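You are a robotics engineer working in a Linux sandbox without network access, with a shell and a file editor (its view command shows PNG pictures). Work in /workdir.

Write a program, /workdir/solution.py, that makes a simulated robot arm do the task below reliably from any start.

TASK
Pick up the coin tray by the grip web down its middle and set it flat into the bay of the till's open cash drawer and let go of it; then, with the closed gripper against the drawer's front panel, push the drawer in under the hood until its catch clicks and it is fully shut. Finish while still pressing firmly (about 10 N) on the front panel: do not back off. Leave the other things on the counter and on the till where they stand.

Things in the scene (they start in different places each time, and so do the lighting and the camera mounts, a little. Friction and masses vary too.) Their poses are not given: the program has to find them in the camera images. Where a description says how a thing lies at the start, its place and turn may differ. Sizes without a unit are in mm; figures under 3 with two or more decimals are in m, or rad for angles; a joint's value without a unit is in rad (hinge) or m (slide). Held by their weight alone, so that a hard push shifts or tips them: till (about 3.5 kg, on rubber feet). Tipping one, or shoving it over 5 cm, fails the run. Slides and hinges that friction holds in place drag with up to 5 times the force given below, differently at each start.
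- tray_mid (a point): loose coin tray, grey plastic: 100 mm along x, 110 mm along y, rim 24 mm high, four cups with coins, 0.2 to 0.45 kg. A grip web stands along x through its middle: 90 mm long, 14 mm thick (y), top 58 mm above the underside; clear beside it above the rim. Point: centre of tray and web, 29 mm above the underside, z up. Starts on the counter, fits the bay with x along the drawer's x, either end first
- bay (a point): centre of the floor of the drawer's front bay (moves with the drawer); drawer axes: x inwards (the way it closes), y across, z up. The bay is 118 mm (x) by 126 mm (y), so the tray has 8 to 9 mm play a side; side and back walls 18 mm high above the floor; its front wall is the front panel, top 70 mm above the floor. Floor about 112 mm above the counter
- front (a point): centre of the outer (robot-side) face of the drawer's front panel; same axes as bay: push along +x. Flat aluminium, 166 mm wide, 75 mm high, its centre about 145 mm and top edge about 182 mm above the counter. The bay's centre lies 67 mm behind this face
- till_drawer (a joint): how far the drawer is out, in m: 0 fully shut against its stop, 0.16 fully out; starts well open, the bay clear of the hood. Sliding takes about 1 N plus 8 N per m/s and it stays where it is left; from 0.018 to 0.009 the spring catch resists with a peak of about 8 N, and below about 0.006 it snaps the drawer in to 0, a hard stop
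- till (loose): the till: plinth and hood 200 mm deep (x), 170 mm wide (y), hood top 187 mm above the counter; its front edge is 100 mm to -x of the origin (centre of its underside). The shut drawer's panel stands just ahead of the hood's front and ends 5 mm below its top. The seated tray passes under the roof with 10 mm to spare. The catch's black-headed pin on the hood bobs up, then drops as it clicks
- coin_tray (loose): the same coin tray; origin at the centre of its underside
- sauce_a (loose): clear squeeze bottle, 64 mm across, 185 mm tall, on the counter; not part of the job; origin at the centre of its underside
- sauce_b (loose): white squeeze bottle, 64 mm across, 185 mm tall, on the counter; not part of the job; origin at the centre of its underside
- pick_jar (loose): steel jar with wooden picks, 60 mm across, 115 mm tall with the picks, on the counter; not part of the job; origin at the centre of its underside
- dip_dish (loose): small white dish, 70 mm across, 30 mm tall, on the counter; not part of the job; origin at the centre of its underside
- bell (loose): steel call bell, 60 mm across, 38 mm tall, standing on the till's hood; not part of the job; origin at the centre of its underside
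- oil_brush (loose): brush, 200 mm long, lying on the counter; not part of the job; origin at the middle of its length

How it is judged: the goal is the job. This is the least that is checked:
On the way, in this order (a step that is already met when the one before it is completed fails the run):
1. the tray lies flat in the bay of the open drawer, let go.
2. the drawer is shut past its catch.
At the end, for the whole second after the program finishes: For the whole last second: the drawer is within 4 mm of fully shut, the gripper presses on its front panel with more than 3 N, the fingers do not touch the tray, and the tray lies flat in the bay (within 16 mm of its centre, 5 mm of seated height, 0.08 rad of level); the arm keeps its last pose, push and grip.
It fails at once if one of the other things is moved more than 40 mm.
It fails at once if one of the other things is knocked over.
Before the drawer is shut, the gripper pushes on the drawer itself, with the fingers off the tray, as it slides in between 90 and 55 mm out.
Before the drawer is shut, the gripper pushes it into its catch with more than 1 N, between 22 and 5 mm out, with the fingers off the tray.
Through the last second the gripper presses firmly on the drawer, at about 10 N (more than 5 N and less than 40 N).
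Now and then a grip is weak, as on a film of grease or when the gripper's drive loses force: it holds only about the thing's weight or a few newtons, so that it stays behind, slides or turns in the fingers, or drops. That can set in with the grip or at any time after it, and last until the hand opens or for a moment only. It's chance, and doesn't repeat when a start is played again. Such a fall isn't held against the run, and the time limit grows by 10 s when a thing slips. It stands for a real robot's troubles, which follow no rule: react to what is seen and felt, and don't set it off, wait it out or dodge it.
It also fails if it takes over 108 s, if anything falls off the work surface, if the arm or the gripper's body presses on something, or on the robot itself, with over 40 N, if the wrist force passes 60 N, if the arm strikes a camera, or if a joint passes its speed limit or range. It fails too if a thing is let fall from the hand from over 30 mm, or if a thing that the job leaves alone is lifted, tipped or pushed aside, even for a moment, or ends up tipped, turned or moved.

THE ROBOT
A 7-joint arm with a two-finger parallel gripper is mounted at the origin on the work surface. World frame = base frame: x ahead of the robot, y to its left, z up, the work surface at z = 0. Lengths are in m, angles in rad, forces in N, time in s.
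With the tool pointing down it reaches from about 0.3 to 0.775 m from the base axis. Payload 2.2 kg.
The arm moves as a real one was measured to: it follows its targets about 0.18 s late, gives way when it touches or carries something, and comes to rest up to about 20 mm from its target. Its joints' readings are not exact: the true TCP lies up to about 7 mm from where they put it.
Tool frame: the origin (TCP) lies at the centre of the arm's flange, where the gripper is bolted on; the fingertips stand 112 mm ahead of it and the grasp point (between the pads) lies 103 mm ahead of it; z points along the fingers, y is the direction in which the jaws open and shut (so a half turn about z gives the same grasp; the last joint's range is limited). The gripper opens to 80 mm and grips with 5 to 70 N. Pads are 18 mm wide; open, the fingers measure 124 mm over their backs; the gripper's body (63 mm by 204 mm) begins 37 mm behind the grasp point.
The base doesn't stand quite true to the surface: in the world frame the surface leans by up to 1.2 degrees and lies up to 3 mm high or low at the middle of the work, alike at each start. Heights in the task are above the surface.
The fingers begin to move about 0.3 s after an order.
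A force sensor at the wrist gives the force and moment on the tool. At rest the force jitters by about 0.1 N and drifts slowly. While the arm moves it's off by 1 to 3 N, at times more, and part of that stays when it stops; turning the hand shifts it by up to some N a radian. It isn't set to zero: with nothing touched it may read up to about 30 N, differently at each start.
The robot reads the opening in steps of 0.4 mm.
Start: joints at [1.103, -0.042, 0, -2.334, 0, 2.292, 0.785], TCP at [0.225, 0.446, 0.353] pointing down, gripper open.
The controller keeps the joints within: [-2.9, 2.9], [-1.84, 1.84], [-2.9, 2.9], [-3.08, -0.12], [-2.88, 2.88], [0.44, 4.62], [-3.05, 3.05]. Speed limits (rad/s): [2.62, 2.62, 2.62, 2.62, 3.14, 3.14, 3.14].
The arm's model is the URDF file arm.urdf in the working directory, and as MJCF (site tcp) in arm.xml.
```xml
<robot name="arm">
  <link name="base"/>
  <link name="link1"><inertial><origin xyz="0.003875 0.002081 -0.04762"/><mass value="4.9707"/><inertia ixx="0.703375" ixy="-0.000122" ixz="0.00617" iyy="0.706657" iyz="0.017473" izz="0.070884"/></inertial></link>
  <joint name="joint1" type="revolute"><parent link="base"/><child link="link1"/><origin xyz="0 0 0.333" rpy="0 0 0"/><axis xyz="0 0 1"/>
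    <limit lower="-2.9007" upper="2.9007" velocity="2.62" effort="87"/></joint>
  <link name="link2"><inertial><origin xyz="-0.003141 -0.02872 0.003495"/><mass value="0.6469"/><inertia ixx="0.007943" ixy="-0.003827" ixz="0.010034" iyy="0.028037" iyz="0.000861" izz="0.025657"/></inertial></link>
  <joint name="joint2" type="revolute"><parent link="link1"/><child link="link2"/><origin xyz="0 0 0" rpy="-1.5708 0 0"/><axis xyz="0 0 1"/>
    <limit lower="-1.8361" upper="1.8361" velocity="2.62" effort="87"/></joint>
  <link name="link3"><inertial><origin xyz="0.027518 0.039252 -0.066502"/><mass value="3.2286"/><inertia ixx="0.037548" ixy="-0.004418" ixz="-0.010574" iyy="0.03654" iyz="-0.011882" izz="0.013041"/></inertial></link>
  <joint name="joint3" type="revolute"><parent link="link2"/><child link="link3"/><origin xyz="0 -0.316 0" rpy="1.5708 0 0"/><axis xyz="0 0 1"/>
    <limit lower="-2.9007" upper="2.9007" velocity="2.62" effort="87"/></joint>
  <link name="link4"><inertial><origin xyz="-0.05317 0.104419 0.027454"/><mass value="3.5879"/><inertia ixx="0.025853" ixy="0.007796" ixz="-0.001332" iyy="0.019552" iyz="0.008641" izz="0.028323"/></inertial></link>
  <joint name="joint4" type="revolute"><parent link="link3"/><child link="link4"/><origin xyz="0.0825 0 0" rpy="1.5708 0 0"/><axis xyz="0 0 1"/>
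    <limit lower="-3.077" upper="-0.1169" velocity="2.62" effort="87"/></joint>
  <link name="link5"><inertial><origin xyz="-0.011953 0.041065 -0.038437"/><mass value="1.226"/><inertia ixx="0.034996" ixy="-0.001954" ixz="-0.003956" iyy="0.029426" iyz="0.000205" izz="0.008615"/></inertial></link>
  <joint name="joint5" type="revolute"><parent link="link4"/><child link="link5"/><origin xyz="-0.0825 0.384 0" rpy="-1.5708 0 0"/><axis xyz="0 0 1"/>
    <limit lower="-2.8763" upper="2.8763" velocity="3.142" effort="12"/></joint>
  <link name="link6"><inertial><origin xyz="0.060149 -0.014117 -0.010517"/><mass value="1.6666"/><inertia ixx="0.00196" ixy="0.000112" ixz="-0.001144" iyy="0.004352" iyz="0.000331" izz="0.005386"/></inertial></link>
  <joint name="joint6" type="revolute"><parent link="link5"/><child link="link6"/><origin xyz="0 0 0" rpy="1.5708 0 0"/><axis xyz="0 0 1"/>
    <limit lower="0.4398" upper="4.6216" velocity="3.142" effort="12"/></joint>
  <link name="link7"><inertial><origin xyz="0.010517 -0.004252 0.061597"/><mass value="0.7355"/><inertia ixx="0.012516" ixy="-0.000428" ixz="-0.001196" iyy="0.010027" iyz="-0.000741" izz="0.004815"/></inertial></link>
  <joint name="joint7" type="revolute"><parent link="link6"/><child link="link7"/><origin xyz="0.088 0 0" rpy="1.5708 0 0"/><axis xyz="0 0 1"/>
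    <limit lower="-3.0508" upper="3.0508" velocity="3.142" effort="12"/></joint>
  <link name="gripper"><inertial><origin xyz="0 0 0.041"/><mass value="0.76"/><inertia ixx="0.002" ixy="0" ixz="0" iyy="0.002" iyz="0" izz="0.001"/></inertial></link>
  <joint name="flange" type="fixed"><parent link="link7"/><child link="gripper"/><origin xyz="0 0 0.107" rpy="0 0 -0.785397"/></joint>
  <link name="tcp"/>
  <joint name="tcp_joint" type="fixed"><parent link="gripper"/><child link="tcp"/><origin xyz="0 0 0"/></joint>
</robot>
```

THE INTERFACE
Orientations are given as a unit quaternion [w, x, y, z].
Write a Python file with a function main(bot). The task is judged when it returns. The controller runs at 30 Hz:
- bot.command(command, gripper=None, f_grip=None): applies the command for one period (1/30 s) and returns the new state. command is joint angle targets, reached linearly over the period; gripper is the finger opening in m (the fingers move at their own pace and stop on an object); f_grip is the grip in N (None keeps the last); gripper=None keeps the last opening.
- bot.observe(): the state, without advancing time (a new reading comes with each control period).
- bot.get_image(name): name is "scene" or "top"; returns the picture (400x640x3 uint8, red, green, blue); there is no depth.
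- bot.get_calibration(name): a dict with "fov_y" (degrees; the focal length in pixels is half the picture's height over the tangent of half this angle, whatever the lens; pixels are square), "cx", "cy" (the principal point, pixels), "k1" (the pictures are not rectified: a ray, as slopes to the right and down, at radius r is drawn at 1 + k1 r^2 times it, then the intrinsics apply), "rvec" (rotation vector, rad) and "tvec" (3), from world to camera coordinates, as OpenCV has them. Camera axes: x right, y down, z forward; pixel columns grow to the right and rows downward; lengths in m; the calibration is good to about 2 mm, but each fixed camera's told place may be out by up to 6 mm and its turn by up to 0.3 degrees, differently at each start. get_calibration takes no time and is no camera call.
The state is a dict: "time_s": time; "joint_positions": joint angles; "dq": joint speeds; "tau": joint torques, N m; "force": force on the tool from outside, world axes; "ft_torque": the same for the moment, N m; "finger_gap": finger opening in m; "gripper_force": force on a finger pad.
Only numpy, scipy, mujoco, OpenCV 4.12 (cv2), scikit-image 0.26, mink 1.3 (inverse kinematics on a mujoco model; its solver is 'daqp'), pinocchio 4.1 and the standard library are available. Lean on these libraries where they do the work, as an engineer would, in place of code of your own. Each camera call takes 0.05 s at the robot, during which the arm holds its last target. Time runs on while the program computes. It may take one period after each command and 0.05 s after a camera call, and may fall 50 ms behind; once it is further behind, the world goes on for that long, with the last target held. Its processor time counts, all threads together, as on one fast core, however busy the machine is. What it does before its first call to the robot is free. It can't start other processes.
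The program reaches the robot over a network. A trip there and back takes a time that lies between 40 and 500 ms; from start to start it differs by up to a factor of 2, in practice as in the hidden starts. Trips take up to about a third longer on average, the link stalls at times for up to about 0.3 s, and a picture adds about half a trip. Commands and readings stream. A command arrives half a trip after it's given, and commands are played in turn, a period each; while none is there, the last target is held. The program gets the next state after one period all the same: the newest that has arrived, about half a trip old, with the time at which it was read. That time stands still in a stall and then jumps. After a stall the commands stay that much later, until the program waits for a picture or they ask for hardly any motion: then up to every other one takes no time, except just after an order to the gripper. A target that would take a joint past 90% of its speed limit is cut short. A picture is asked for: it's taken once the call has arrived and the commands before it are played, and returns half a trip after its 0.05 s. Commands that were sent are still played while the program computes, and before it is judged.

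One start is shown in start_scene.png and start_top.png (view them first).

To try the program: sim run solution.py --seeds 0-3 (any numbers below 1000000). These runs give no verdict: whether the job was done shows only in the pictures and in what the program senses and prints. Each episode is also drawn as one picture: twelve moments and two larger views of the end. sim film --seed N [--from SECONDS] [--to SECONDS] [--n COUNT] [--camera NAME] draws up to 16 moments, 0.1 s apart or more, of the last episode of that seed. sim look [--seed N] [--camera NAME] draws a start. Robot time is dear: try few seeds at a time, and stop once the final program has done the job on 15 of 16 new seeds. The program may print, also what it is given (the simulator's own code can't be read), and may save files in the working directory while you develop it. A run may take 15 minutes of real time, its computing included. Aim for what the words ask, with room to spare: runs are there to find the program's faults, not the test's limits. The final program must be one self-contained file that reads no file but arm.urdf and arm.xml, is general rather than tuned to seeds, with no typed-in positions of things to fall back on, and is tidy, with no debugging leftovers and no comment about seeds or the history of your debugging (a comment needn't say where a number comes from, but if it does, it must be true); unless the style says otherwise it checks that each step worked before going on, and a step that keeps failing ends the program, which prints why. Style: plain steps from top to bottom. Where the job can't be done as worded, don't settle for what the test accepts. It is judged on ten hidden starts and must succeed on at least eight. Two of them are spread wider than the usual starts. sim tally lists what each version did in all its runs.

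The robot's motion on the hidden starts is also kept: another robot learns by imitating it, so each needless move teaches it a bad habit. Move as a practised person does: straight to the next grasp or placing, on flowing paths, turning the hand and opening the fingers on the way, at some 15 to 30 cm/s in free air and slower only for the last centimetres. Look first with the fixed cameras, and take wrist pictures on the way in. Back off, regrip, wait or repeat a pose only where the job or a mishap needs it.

View /workdir/start_scene.png

View /workdir/start_top.png

```bash
cd /workdir; ls -la; cat arm.xml; sim --help; sim run --help; sim look --help; sim film --help; nproc
```

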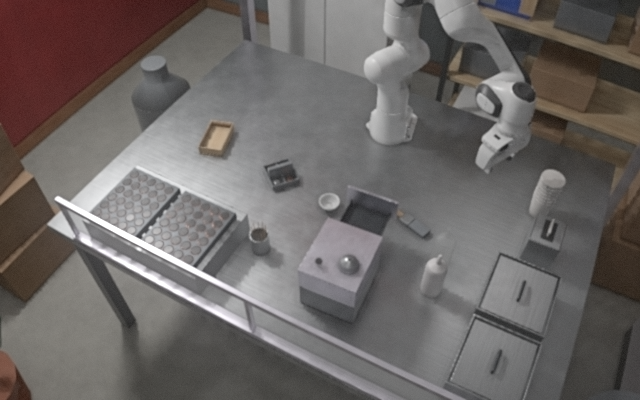

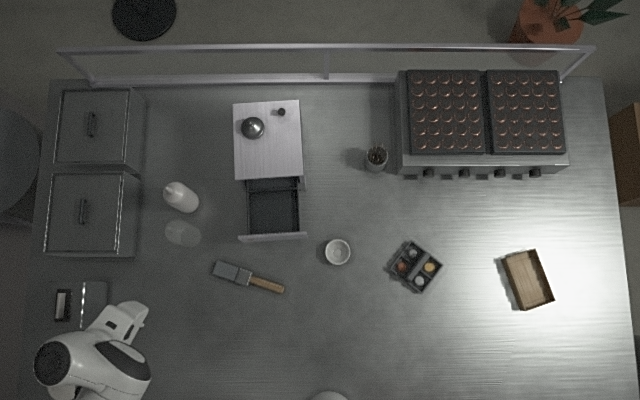

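```text
total 708
drwxr-xr-x  3 agent agent   4096 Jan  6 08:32 .
drwxr-xr-x 23 root  root    4096 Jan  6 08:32 ..
-rw-r--r--  1 agent agent   3563 Jan  1  1970 arm.urdf
-rw-r--r--  1 agent agent   2536 Jan  1  1970 arm.xml
drwxr-xr-x  2 agent agent   4096 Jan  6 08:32 pics
-rw-r--r--  1 agent agent 341184 Jan  1  1970 start_scene.png
-rw-r--r--  1 agent agent 357947 Jan  1  1970 start_top.png
<mujoco model="arm">
  <compiler angle="radian" eulerseq="XYZ"/>
  <worldbody>
    <body name="link1" pos="0 0 0.333" euler="0 0 0">
      <joint name="joint1" axis="0 0 1" range="-2.9007 2.9007" armature="0.0347"/>
      <inertial pos="0.003875 0.002081 -0.04762" mass="4.9707" fullinertia="0.703375 0.706657 0.070884 -0.000122 0.00617 0.017473"/>
      <body name="link2" pos="0 0 0" euler="-1.5708 0 0">
        <joint name="joint2" axis="0 0 1" range="-1.8361 1.8361" armature="0.0878"/>
        <inertial pos="-0.003141 -0.02872 0.003495" mass="0.6469" fullinertia="0.007943 0.028037 0.025657 -0.003827 0.010034 0.000861"/>
        <body name="link3" pos="0 -0.316 0" euler="1.5708 0 0">
          <joint name="joint3" axis="0 0 1" range="-2.9007 2.9007" armature="0.0958"/>
          <inertial pos="0.027518 0.039252 -0.066502" mass="3.2286" fullinertia="0.037548 0.03654 0.013041 -0.004418 -0.010574 -0.011882"/>
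          <body name="link4" pos="0.0825 0 0" euler="1.5708 0 0">
            <joint name="joint4" axis="0 0 1" range="-3.077 -0.1169" armature="0.032"/>
            <inertial pos="-0.05317 0.104419 0.027454" mass="3.5879" fullinertia="0.025853 0.019552 0.028323 0.007796 -0.001332 0.008641"/>
            <body name="link5" pos="-0.0825 0.384 0" euler="-1.5708 0 0">
              <joint name="joint5" axis="0 0 1" range="-2.8763 2.8763" armature="0.0621"/>
              <inertial pos="-0.011953 0.041065 -0.038437" mass="1.226" fullinertia="0.034996 0.029426 0.008615 -0.001954 -0.003956 0.000205"/>
              <body name="link6" pos="0 0 0" euler="1.5708 0 0">
                <joint name="joint6" axis="0 0 1" range="0.4398 4.6216" armature="0.0664"/>
                <inertial pos="0.060149 -0.014117 -0.010517" mass="1.6666" fullinertia="0.00196 0.004352 0.005386 0.000112 -0.001144 0.000331"/>
                <body name="link7" pos="0.088 0 0" euler="1.5708 0 0">
                  <joint name="joint7" axis="0 0 1" range="-3.0508 3.0508" armature="0.021"/>
                  <inertial pos="0.010517 -0.004252 0.061597" mass="0.7355" fullinertia="0.012516 0.010027 0.004815 -0.000428 -0.001196 -0.000741"/>
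                  <body name="gripper" pos="0 0 0.107" euler="0 0 -0.785397">
                    <inertial pos="0 0 0.041" mass="0.76" diaginertia="0.002 0.002 0.001"/>
                    <site name="tcp" pos="0 0 0"/>
                  </body>
                </body>
              </body>
            </body>
          </body>
        </body>
      </body>
    </body>
  </worldbody>
</mujoco>usage: sim [-h] {run,look,film,tally} ...

positional arguments:
  {run,look,film,tally}

options:
  -h, --help            show this help message and exit
usage: sim run [-h] [--seeds SEEDS] [--film] program

positional arguments:
  program

options:
  -h, --help     show this help message and exit
  --seeds SEEDS
  --film
usage: sim look [-h] [--seed SEED] [--camera CAMERA]

options:
  -h, --help       show this help message and exit
  --seed SEED
  --camera CAMERA
usage: sim film [-h] [--seed SEED] [--from START] [--to STOP] [--n N]
                [--camera CAMERA]

options:
  -h, --help       show this help message and exit
  --seed SEED
  --from START
  --to STOP
  --n N
  --camera CAMERA
4
```

```bash
cd /workdir; mkdir -p dev; cat > dev/grab.py <<'E'
import numpy as np, pickle, time, os
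def main(bot):
    d={}
    d['s0']=bot.observe()
    for n in ('scene','top'):
        d['cal_'+n]=bot.get_calibration(n)
        d[n]=[]
        for i in range(3):
            d[n].append(bot.get_image(n)); print(bot.observe()['time_s'])
    print(d['s0'],d['cal_scene'],d['cal_top'])
    k=len([f for f in os.listdir('dev') if f.startswith('g_')])
    pickle.dump(d,open(f'dev/g_{k}_{os.getpid()}.pkl','wb'))
E
sim look --seed 1; sim look --seed 2 --camera top; time sim run dev/grab.py --seeds 0-1; ls dev pics; sim tally
```

```text
picture: /workdir/pics/look_1.png
picture: /workdir/pics/look_2.png
seed 0: ran (3.42 s)
  peaks (forces smoothed over 0.04 s; joint_speed as a share of its limit): {'wrist_N': 0.05, 'joint_speed': 0.0}
  printed:
    0.2333
    0.6083
    0.9333
    1.2833
    1.625
    2.0083
    {'time_s': 0.0, 'joint_positions': array([ 1.10289911e+00, -3.49898482e-02,  1.02336419e-04, -2.33382149e+00,
           -1.71374540e-07,  2.29251878e+00,  7.85402328e-01]), 'dq': array([-0.00120713, -0.00046743, -0.00090547,  0.00020305,  0.00059579,
            0.00200756,  0.00022912]), 'tau': array([ -0.23984378, -27.57504798,  -0.26602081,  21.36493724,
             0.47118102,   2.46169056,  -0.03822329]), 'force': array([  3.56453351,   6.8011999 , -11.38883053]), 'ft_torque': array([ 0.15637384, -0.21305725, -0.08089176]), 'gripper_force': 0.0, 'finger_gap': 0.080598} {'fov_y': 40.57745298845729, 'cx': 321.1314912694584, 'cy': 206.01392480064948, 'k1': -0.15662664806839266, 'rvec': array([ 1.40269622,  2.24508423, -0.81154327]), 'tvec': array([ 0.22251823, -0.27891551,  2.0935327 ])} {'fov_y': 47.54866726145302, 'cx': 325.4736010862842, 'cy': 205.13175753894754, 'k1': -0.046962787929014524, 'rvec': array([ 2.1571394 , -2.13293541,  0.16438883]), 'tvec': array([-0.0024906 ,  0.54111429,  1.22363115])}
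seed 1: ran (3.38 s)
  peaks (forces smoothed over 0.04 s; joint_speed as a share of its limit): {'wrist_N': 0.05, 'joint_speed': 0.0}
  printed:
    0.25
    0.5667
    0.8917
    1.2417
    1.625
    1.9583
    {'time_s': 0.0, 'joint_positions': array([ 1.10290065e+00, -3.49884317e-02,  1.00180796e-04, -2.33382303e+00,
            2.65268097e-07,  2.29252287e+00,  7.85399272e-01]), 'dq': array([-1.03858661e-03, -3.93978336e-05,  1.29345238e-03,  1.20012060e-03,
            7.40467946e-04,  1.13271085e-03,  5.59322285e-04]), 'tau': array([ -0.23871412, -27.56664225,  -0.26197987,  21.37494333,
             0.47866875,   2.46491895,  -0.0383549 ]), 'force': array([ 0.99904353, -6.51931293, -2.93772262]), 'ft_torque': array([-0.06632013,  0.01724221, -0.08355151]), 'gripper_force': 0.0, 'finger_gap': 0.080598} {'fov_y': 40.57745298845729, 'cx': 321.1314912694584, 'cy': 206.01392480064948, 'k1': -0.15662664806839266, 'rvec': array([ 1.40965763,  2.27472467, -0.81606242]), 'tvec': array([ 0.24742691, -0.3107368 ,  2.07998075])} {'fov_y': 47.54866726145302, 'cx': 325.4736010862842, 'cy': 205.13175753894754, 'k1': -0.046962787929014524, 'rvec': array([ 2.17191969, -2.13578677,  0.19753596]), 'tvec': array([-0.0156161 ,  0.5434548 ,  1.20332879])}
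2 run
dev:
g_0_1019.pkl
g_1_1018.pkl
grab.py

pics:
look_1.png
look_2.png
version 1, dev/grab.py: 2 runs, on seeds 0-1; peak wrist force 0 N, highest fall 0 mm, largest shift of a thing to be left alone 0 mm
The program as it stands hasn't run.

real	0m4.508s
user	0m0.029s
sys	0m0.004s
```

View /workdir/pics/look_1.png

View /workdir/pics/look_2.png

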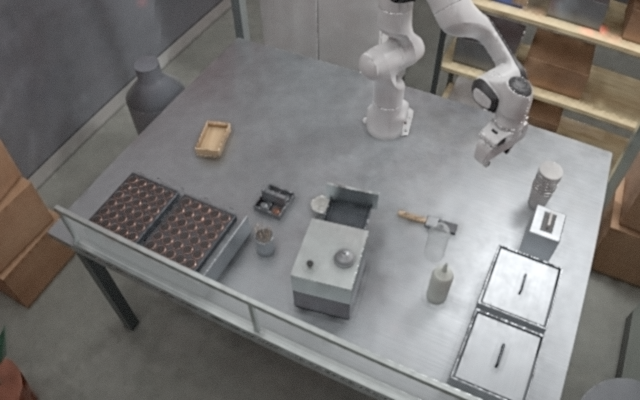

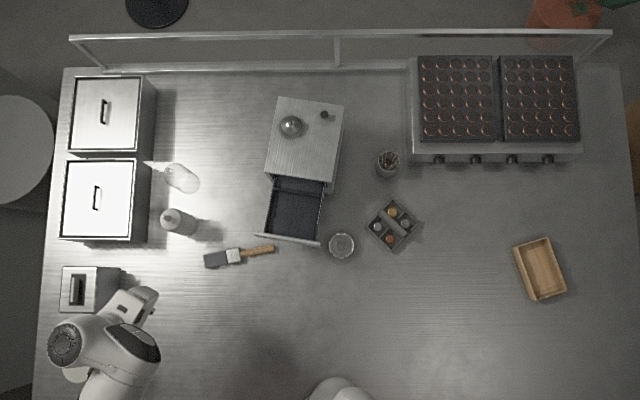

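```bash
cd /workdir; cat > dev/grab.py <<'E'
import numpy as np, pickle, time, os
def main(bot):
    d={}
    for n in ('scene','top'):
        d['cal_'+n]=bot.get_calibration(n)
        d[n]=[bot.get_image(n)]
    pickle.dump(d,open('dev/last.pkl','wb'))
E
mv dev/g_0_*.pkl dev/a.pkl; mv dev/g_1_*.pkl dev/b.pkl
python -c "
import pickle
for f in 'ab': print(pickle.load(open(f'dev/{f}.pkl','rb'))['cal_top']['tvec'])"
for s in 2 3 4 5 6 7 8 9 10 11; do sim run dev/grab.py --seeds $s | head -1; mv dev/last.pkl dev/s$s.pkl; done
```

```text
[-0.0156161   0.5434548   1.20332879]
[-0.0024906   0.54111429  1.22363115]
seed 2: ran (2.11 s)
seed 3: ran (1.79 s)
seed 4: ran (1.94 s)
seed 5: ran (2.06 s)
seed 6: ran (1.87 s)
seed 7: ran (2.03 s)
seed 8: ran (1.91 s)
seed 9: ran (1.93 s)
seed 10: ran (1.83 s)
seed 11: ran (1.92 s)
```

```bash
cd /workdir; mv dev/a.pkl dev/s1.pkl; mv dev/b.pkl dev/s0.pkl
cat > dev/common.py <<'E'
import numpy as np, pickle, cv2
def load(s): return pickle.load(open(f'/workdir/dev/s{s}.pkl','rb'))
class Cam:
    def __init__(s,c):
        s.R=cv2.Rodrigues(np.array(c['rvec']))[0]; s.t=np.array(c['tvec']); s.f=200/np.tan(np.radians(c['fov_y'])/2); s.c=np.array([c['cx'],c['cy']]); s.k=c['k1']; s.pos=-s.R.T@s.t
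    def proj(s,P):
        p=P@s.R.T+s.t; xy=p[...,:2]/p[...,2:]
        return xy*(1+s.k*(xy**2).sum(-1,keepdims=True))*s.f+s.c
    def back(s,uv,z):
        d=(np.array(uv)-s.c)/s.f; x=d.copy()
        for i in range(10): x=d/(1+s.k*(x**2).sum(-1,keepdims=True))
        r=np.append(x,1)@s.R
        return s.pos+r*(z-s.pos[2])/r[2]
def tile(ims,n):
    while len(ims)%n: ims.append(ims[0]*0)
    return np.vstack([np.hstack(ims[i:i+n]) for i in range(0,len(ims),n)])
E
cat > dev/v.py <<'E'
from common import *
for n,(x0,x1,y0,y1) in dict(top=(140,520,60,340),scene=(190,490,110,340)).items():
    ims=[load(s)[n][0][y0:y1,x0:x1,::-1] for s in range(12)]
    cv2.imwrite(f'/workdir/dev/{n}.png',cv2.resize(tile(ims,4),None,fx=1.3,fy=1.3,interpolation=cv2.INTER_CUBIC))
    print([Cam(load(s)['cal_'+n]).pos.round(3) for s in range(4)])
E
cd dev; python v.py
```

View /workdir/dev/top.png

View /workdir/dev/scene.png

```text
[array([0.352, 0.007, 1.291]), array([0.352, 0.027, 1.272]), array([ 3.490e-01, -1.000e-03,  1.274e+00]), array([ 0.379, -0.005,  1.306])]
[array([1.507, 0.469, 1.421]), array([1.491, 0.49 , 1.422]), array([1.479, 0.495, 1.416]), array([1.496, 0.495, 1.416])]
```

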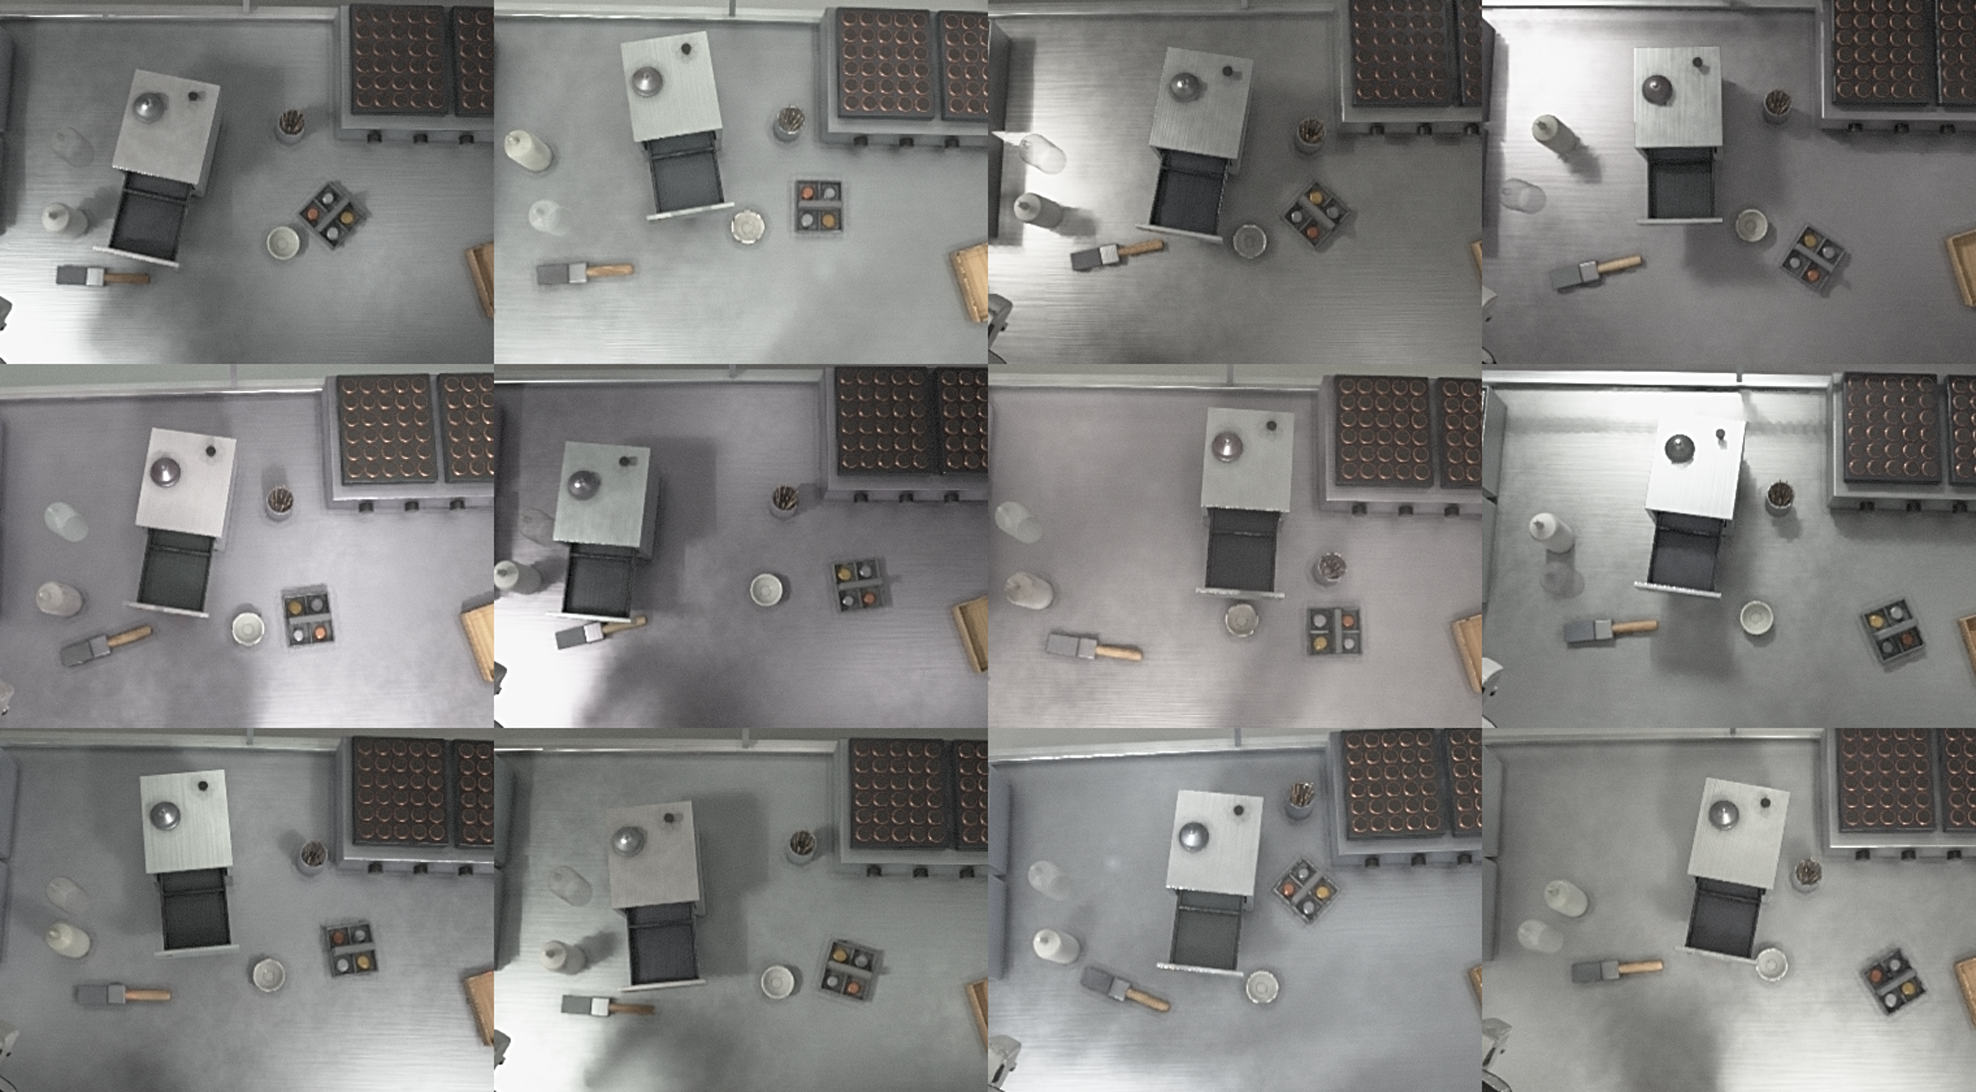

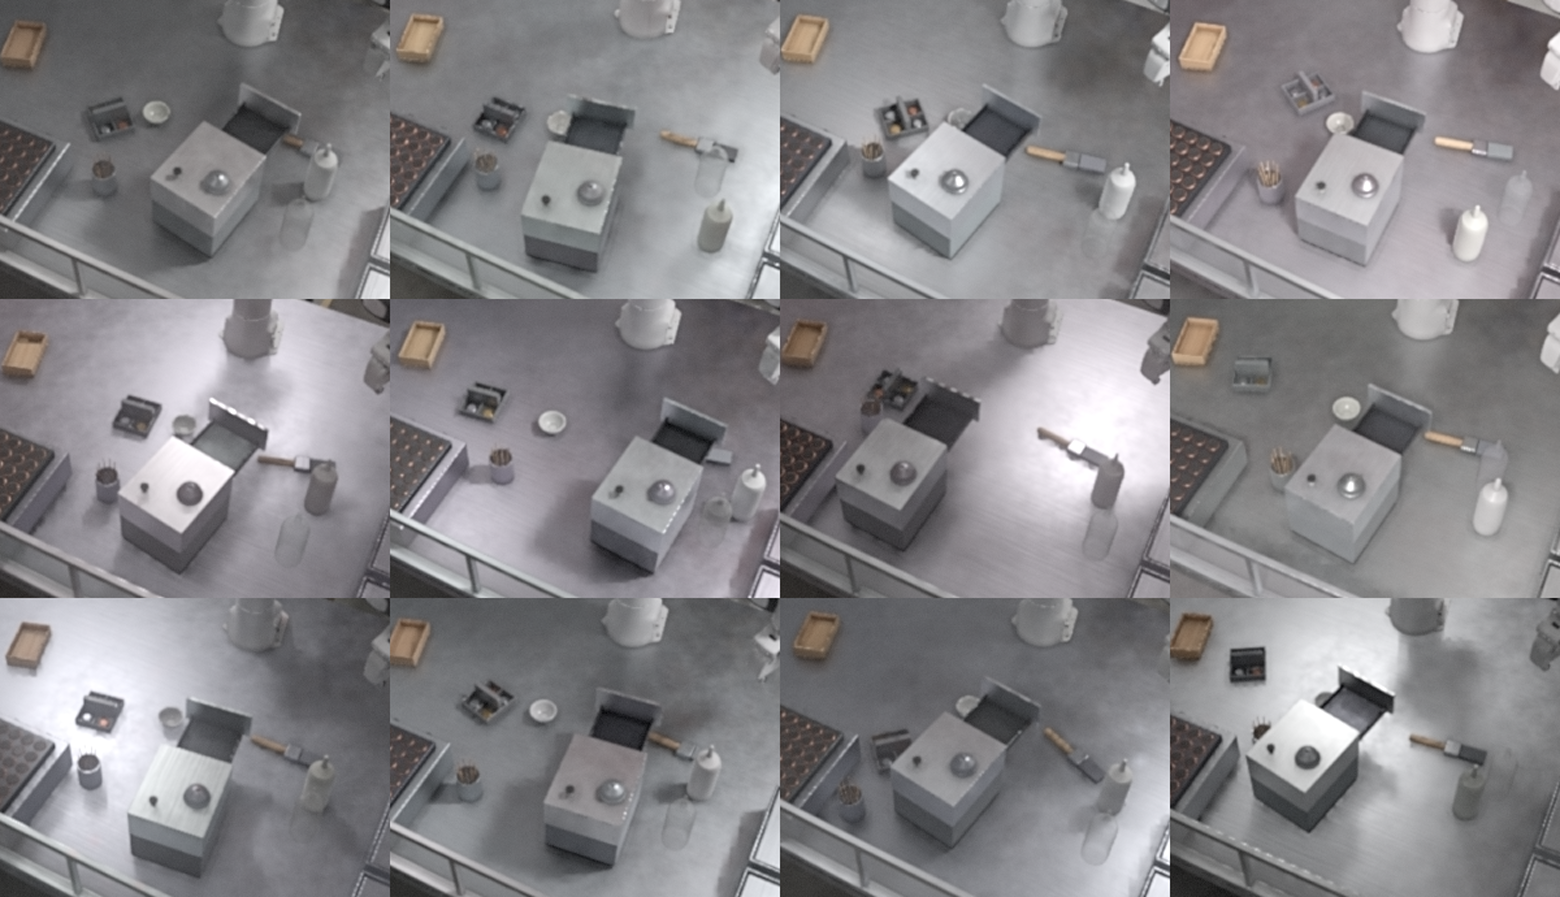

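```bash
cd /workdir/dev; cat > v2.py <<'E'
from common import *
# rough centres in tile coords
tr=[(335,215),(819,207),(1317,214),(1813,259),(308,617),(859,585),(1333,631),(1892,631),(350,948),(850,970),(1305,890),(1892,982)]
ims=[];ims2=[]
for s,(u,v) in enumerate(tr):
    u=(u/1.3)%380+140; v=(v/1.3)%280+60
    d=load(s); P=Cam(d['cal_top']).back((u,v),.03); print(s,P.round(3))
    ims.append(cv2.resize(cv2.getRectSubPix(d['top'][0],(76,76),(round(u)+.5,round(v)+.5))[...,::-1],None,fx=5,fy=5,interpolation=cv2.INTER_CUBIC))
    u,v=Cam(d['cal_scene']).proj(P)
    ims2.append(cv2.resize(cv2.getRectSubPix(d['scene'][0],(76,76),(round(u)+.5,round(v)+.5))[...,::-1],None,fx=5,fy=5,interpolation=cv2.INTER_CUBIC))
cv2.imwrite('t1.png',tile(ims,4));cv2.imwrite('t2.png',tile(ims2,4))
ims=[]
for s in (1,3,4):
    d=load(s)
    ims.append(cv2.resize(d['top'][0][70:270,210:350,::-1],None,fx=4.5,fy=4.5,interpolation=cv2.INTER_CUBIC))
for s in (1,3,4):
    d=load(s)
    ims.append(cv2.resize(d['scene'][0][150:350,270:410,::-1],None,fx=4.5,fy=4.5,interpolation=cv2.INTER_CUBIC))
cv2.imwrite('t3.png',tile(ims,3))
E
python v2.py
```

View /workdir/dev/t1.png

View /workdir/dev/t2.png

View /workdir/dev/t3.png

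```text
0 [ 0.488 -0.199  0.03 ]
1 [ 0.509 -0.186  0.03 ]
2 [ 0.482 -0.154  0.03 ]
3 [ 0.37  -0.197  0.03 ]
4 [ 0.416 -0.146  0.03 ]
5 [ 0.464 -0.276  0.03 ]
6 [ 0.397 -0.228  0.03 ]
7 [ 0.39  -0.338  0.03 ]
8 [ 0.478 -0.234  0.03 ]
9 [ 0.449 -0.228  0.03 ]
10 [ 0.598 -0.134  0.03 ]
11 [ 0.372 -0.34   0.03 ]
```

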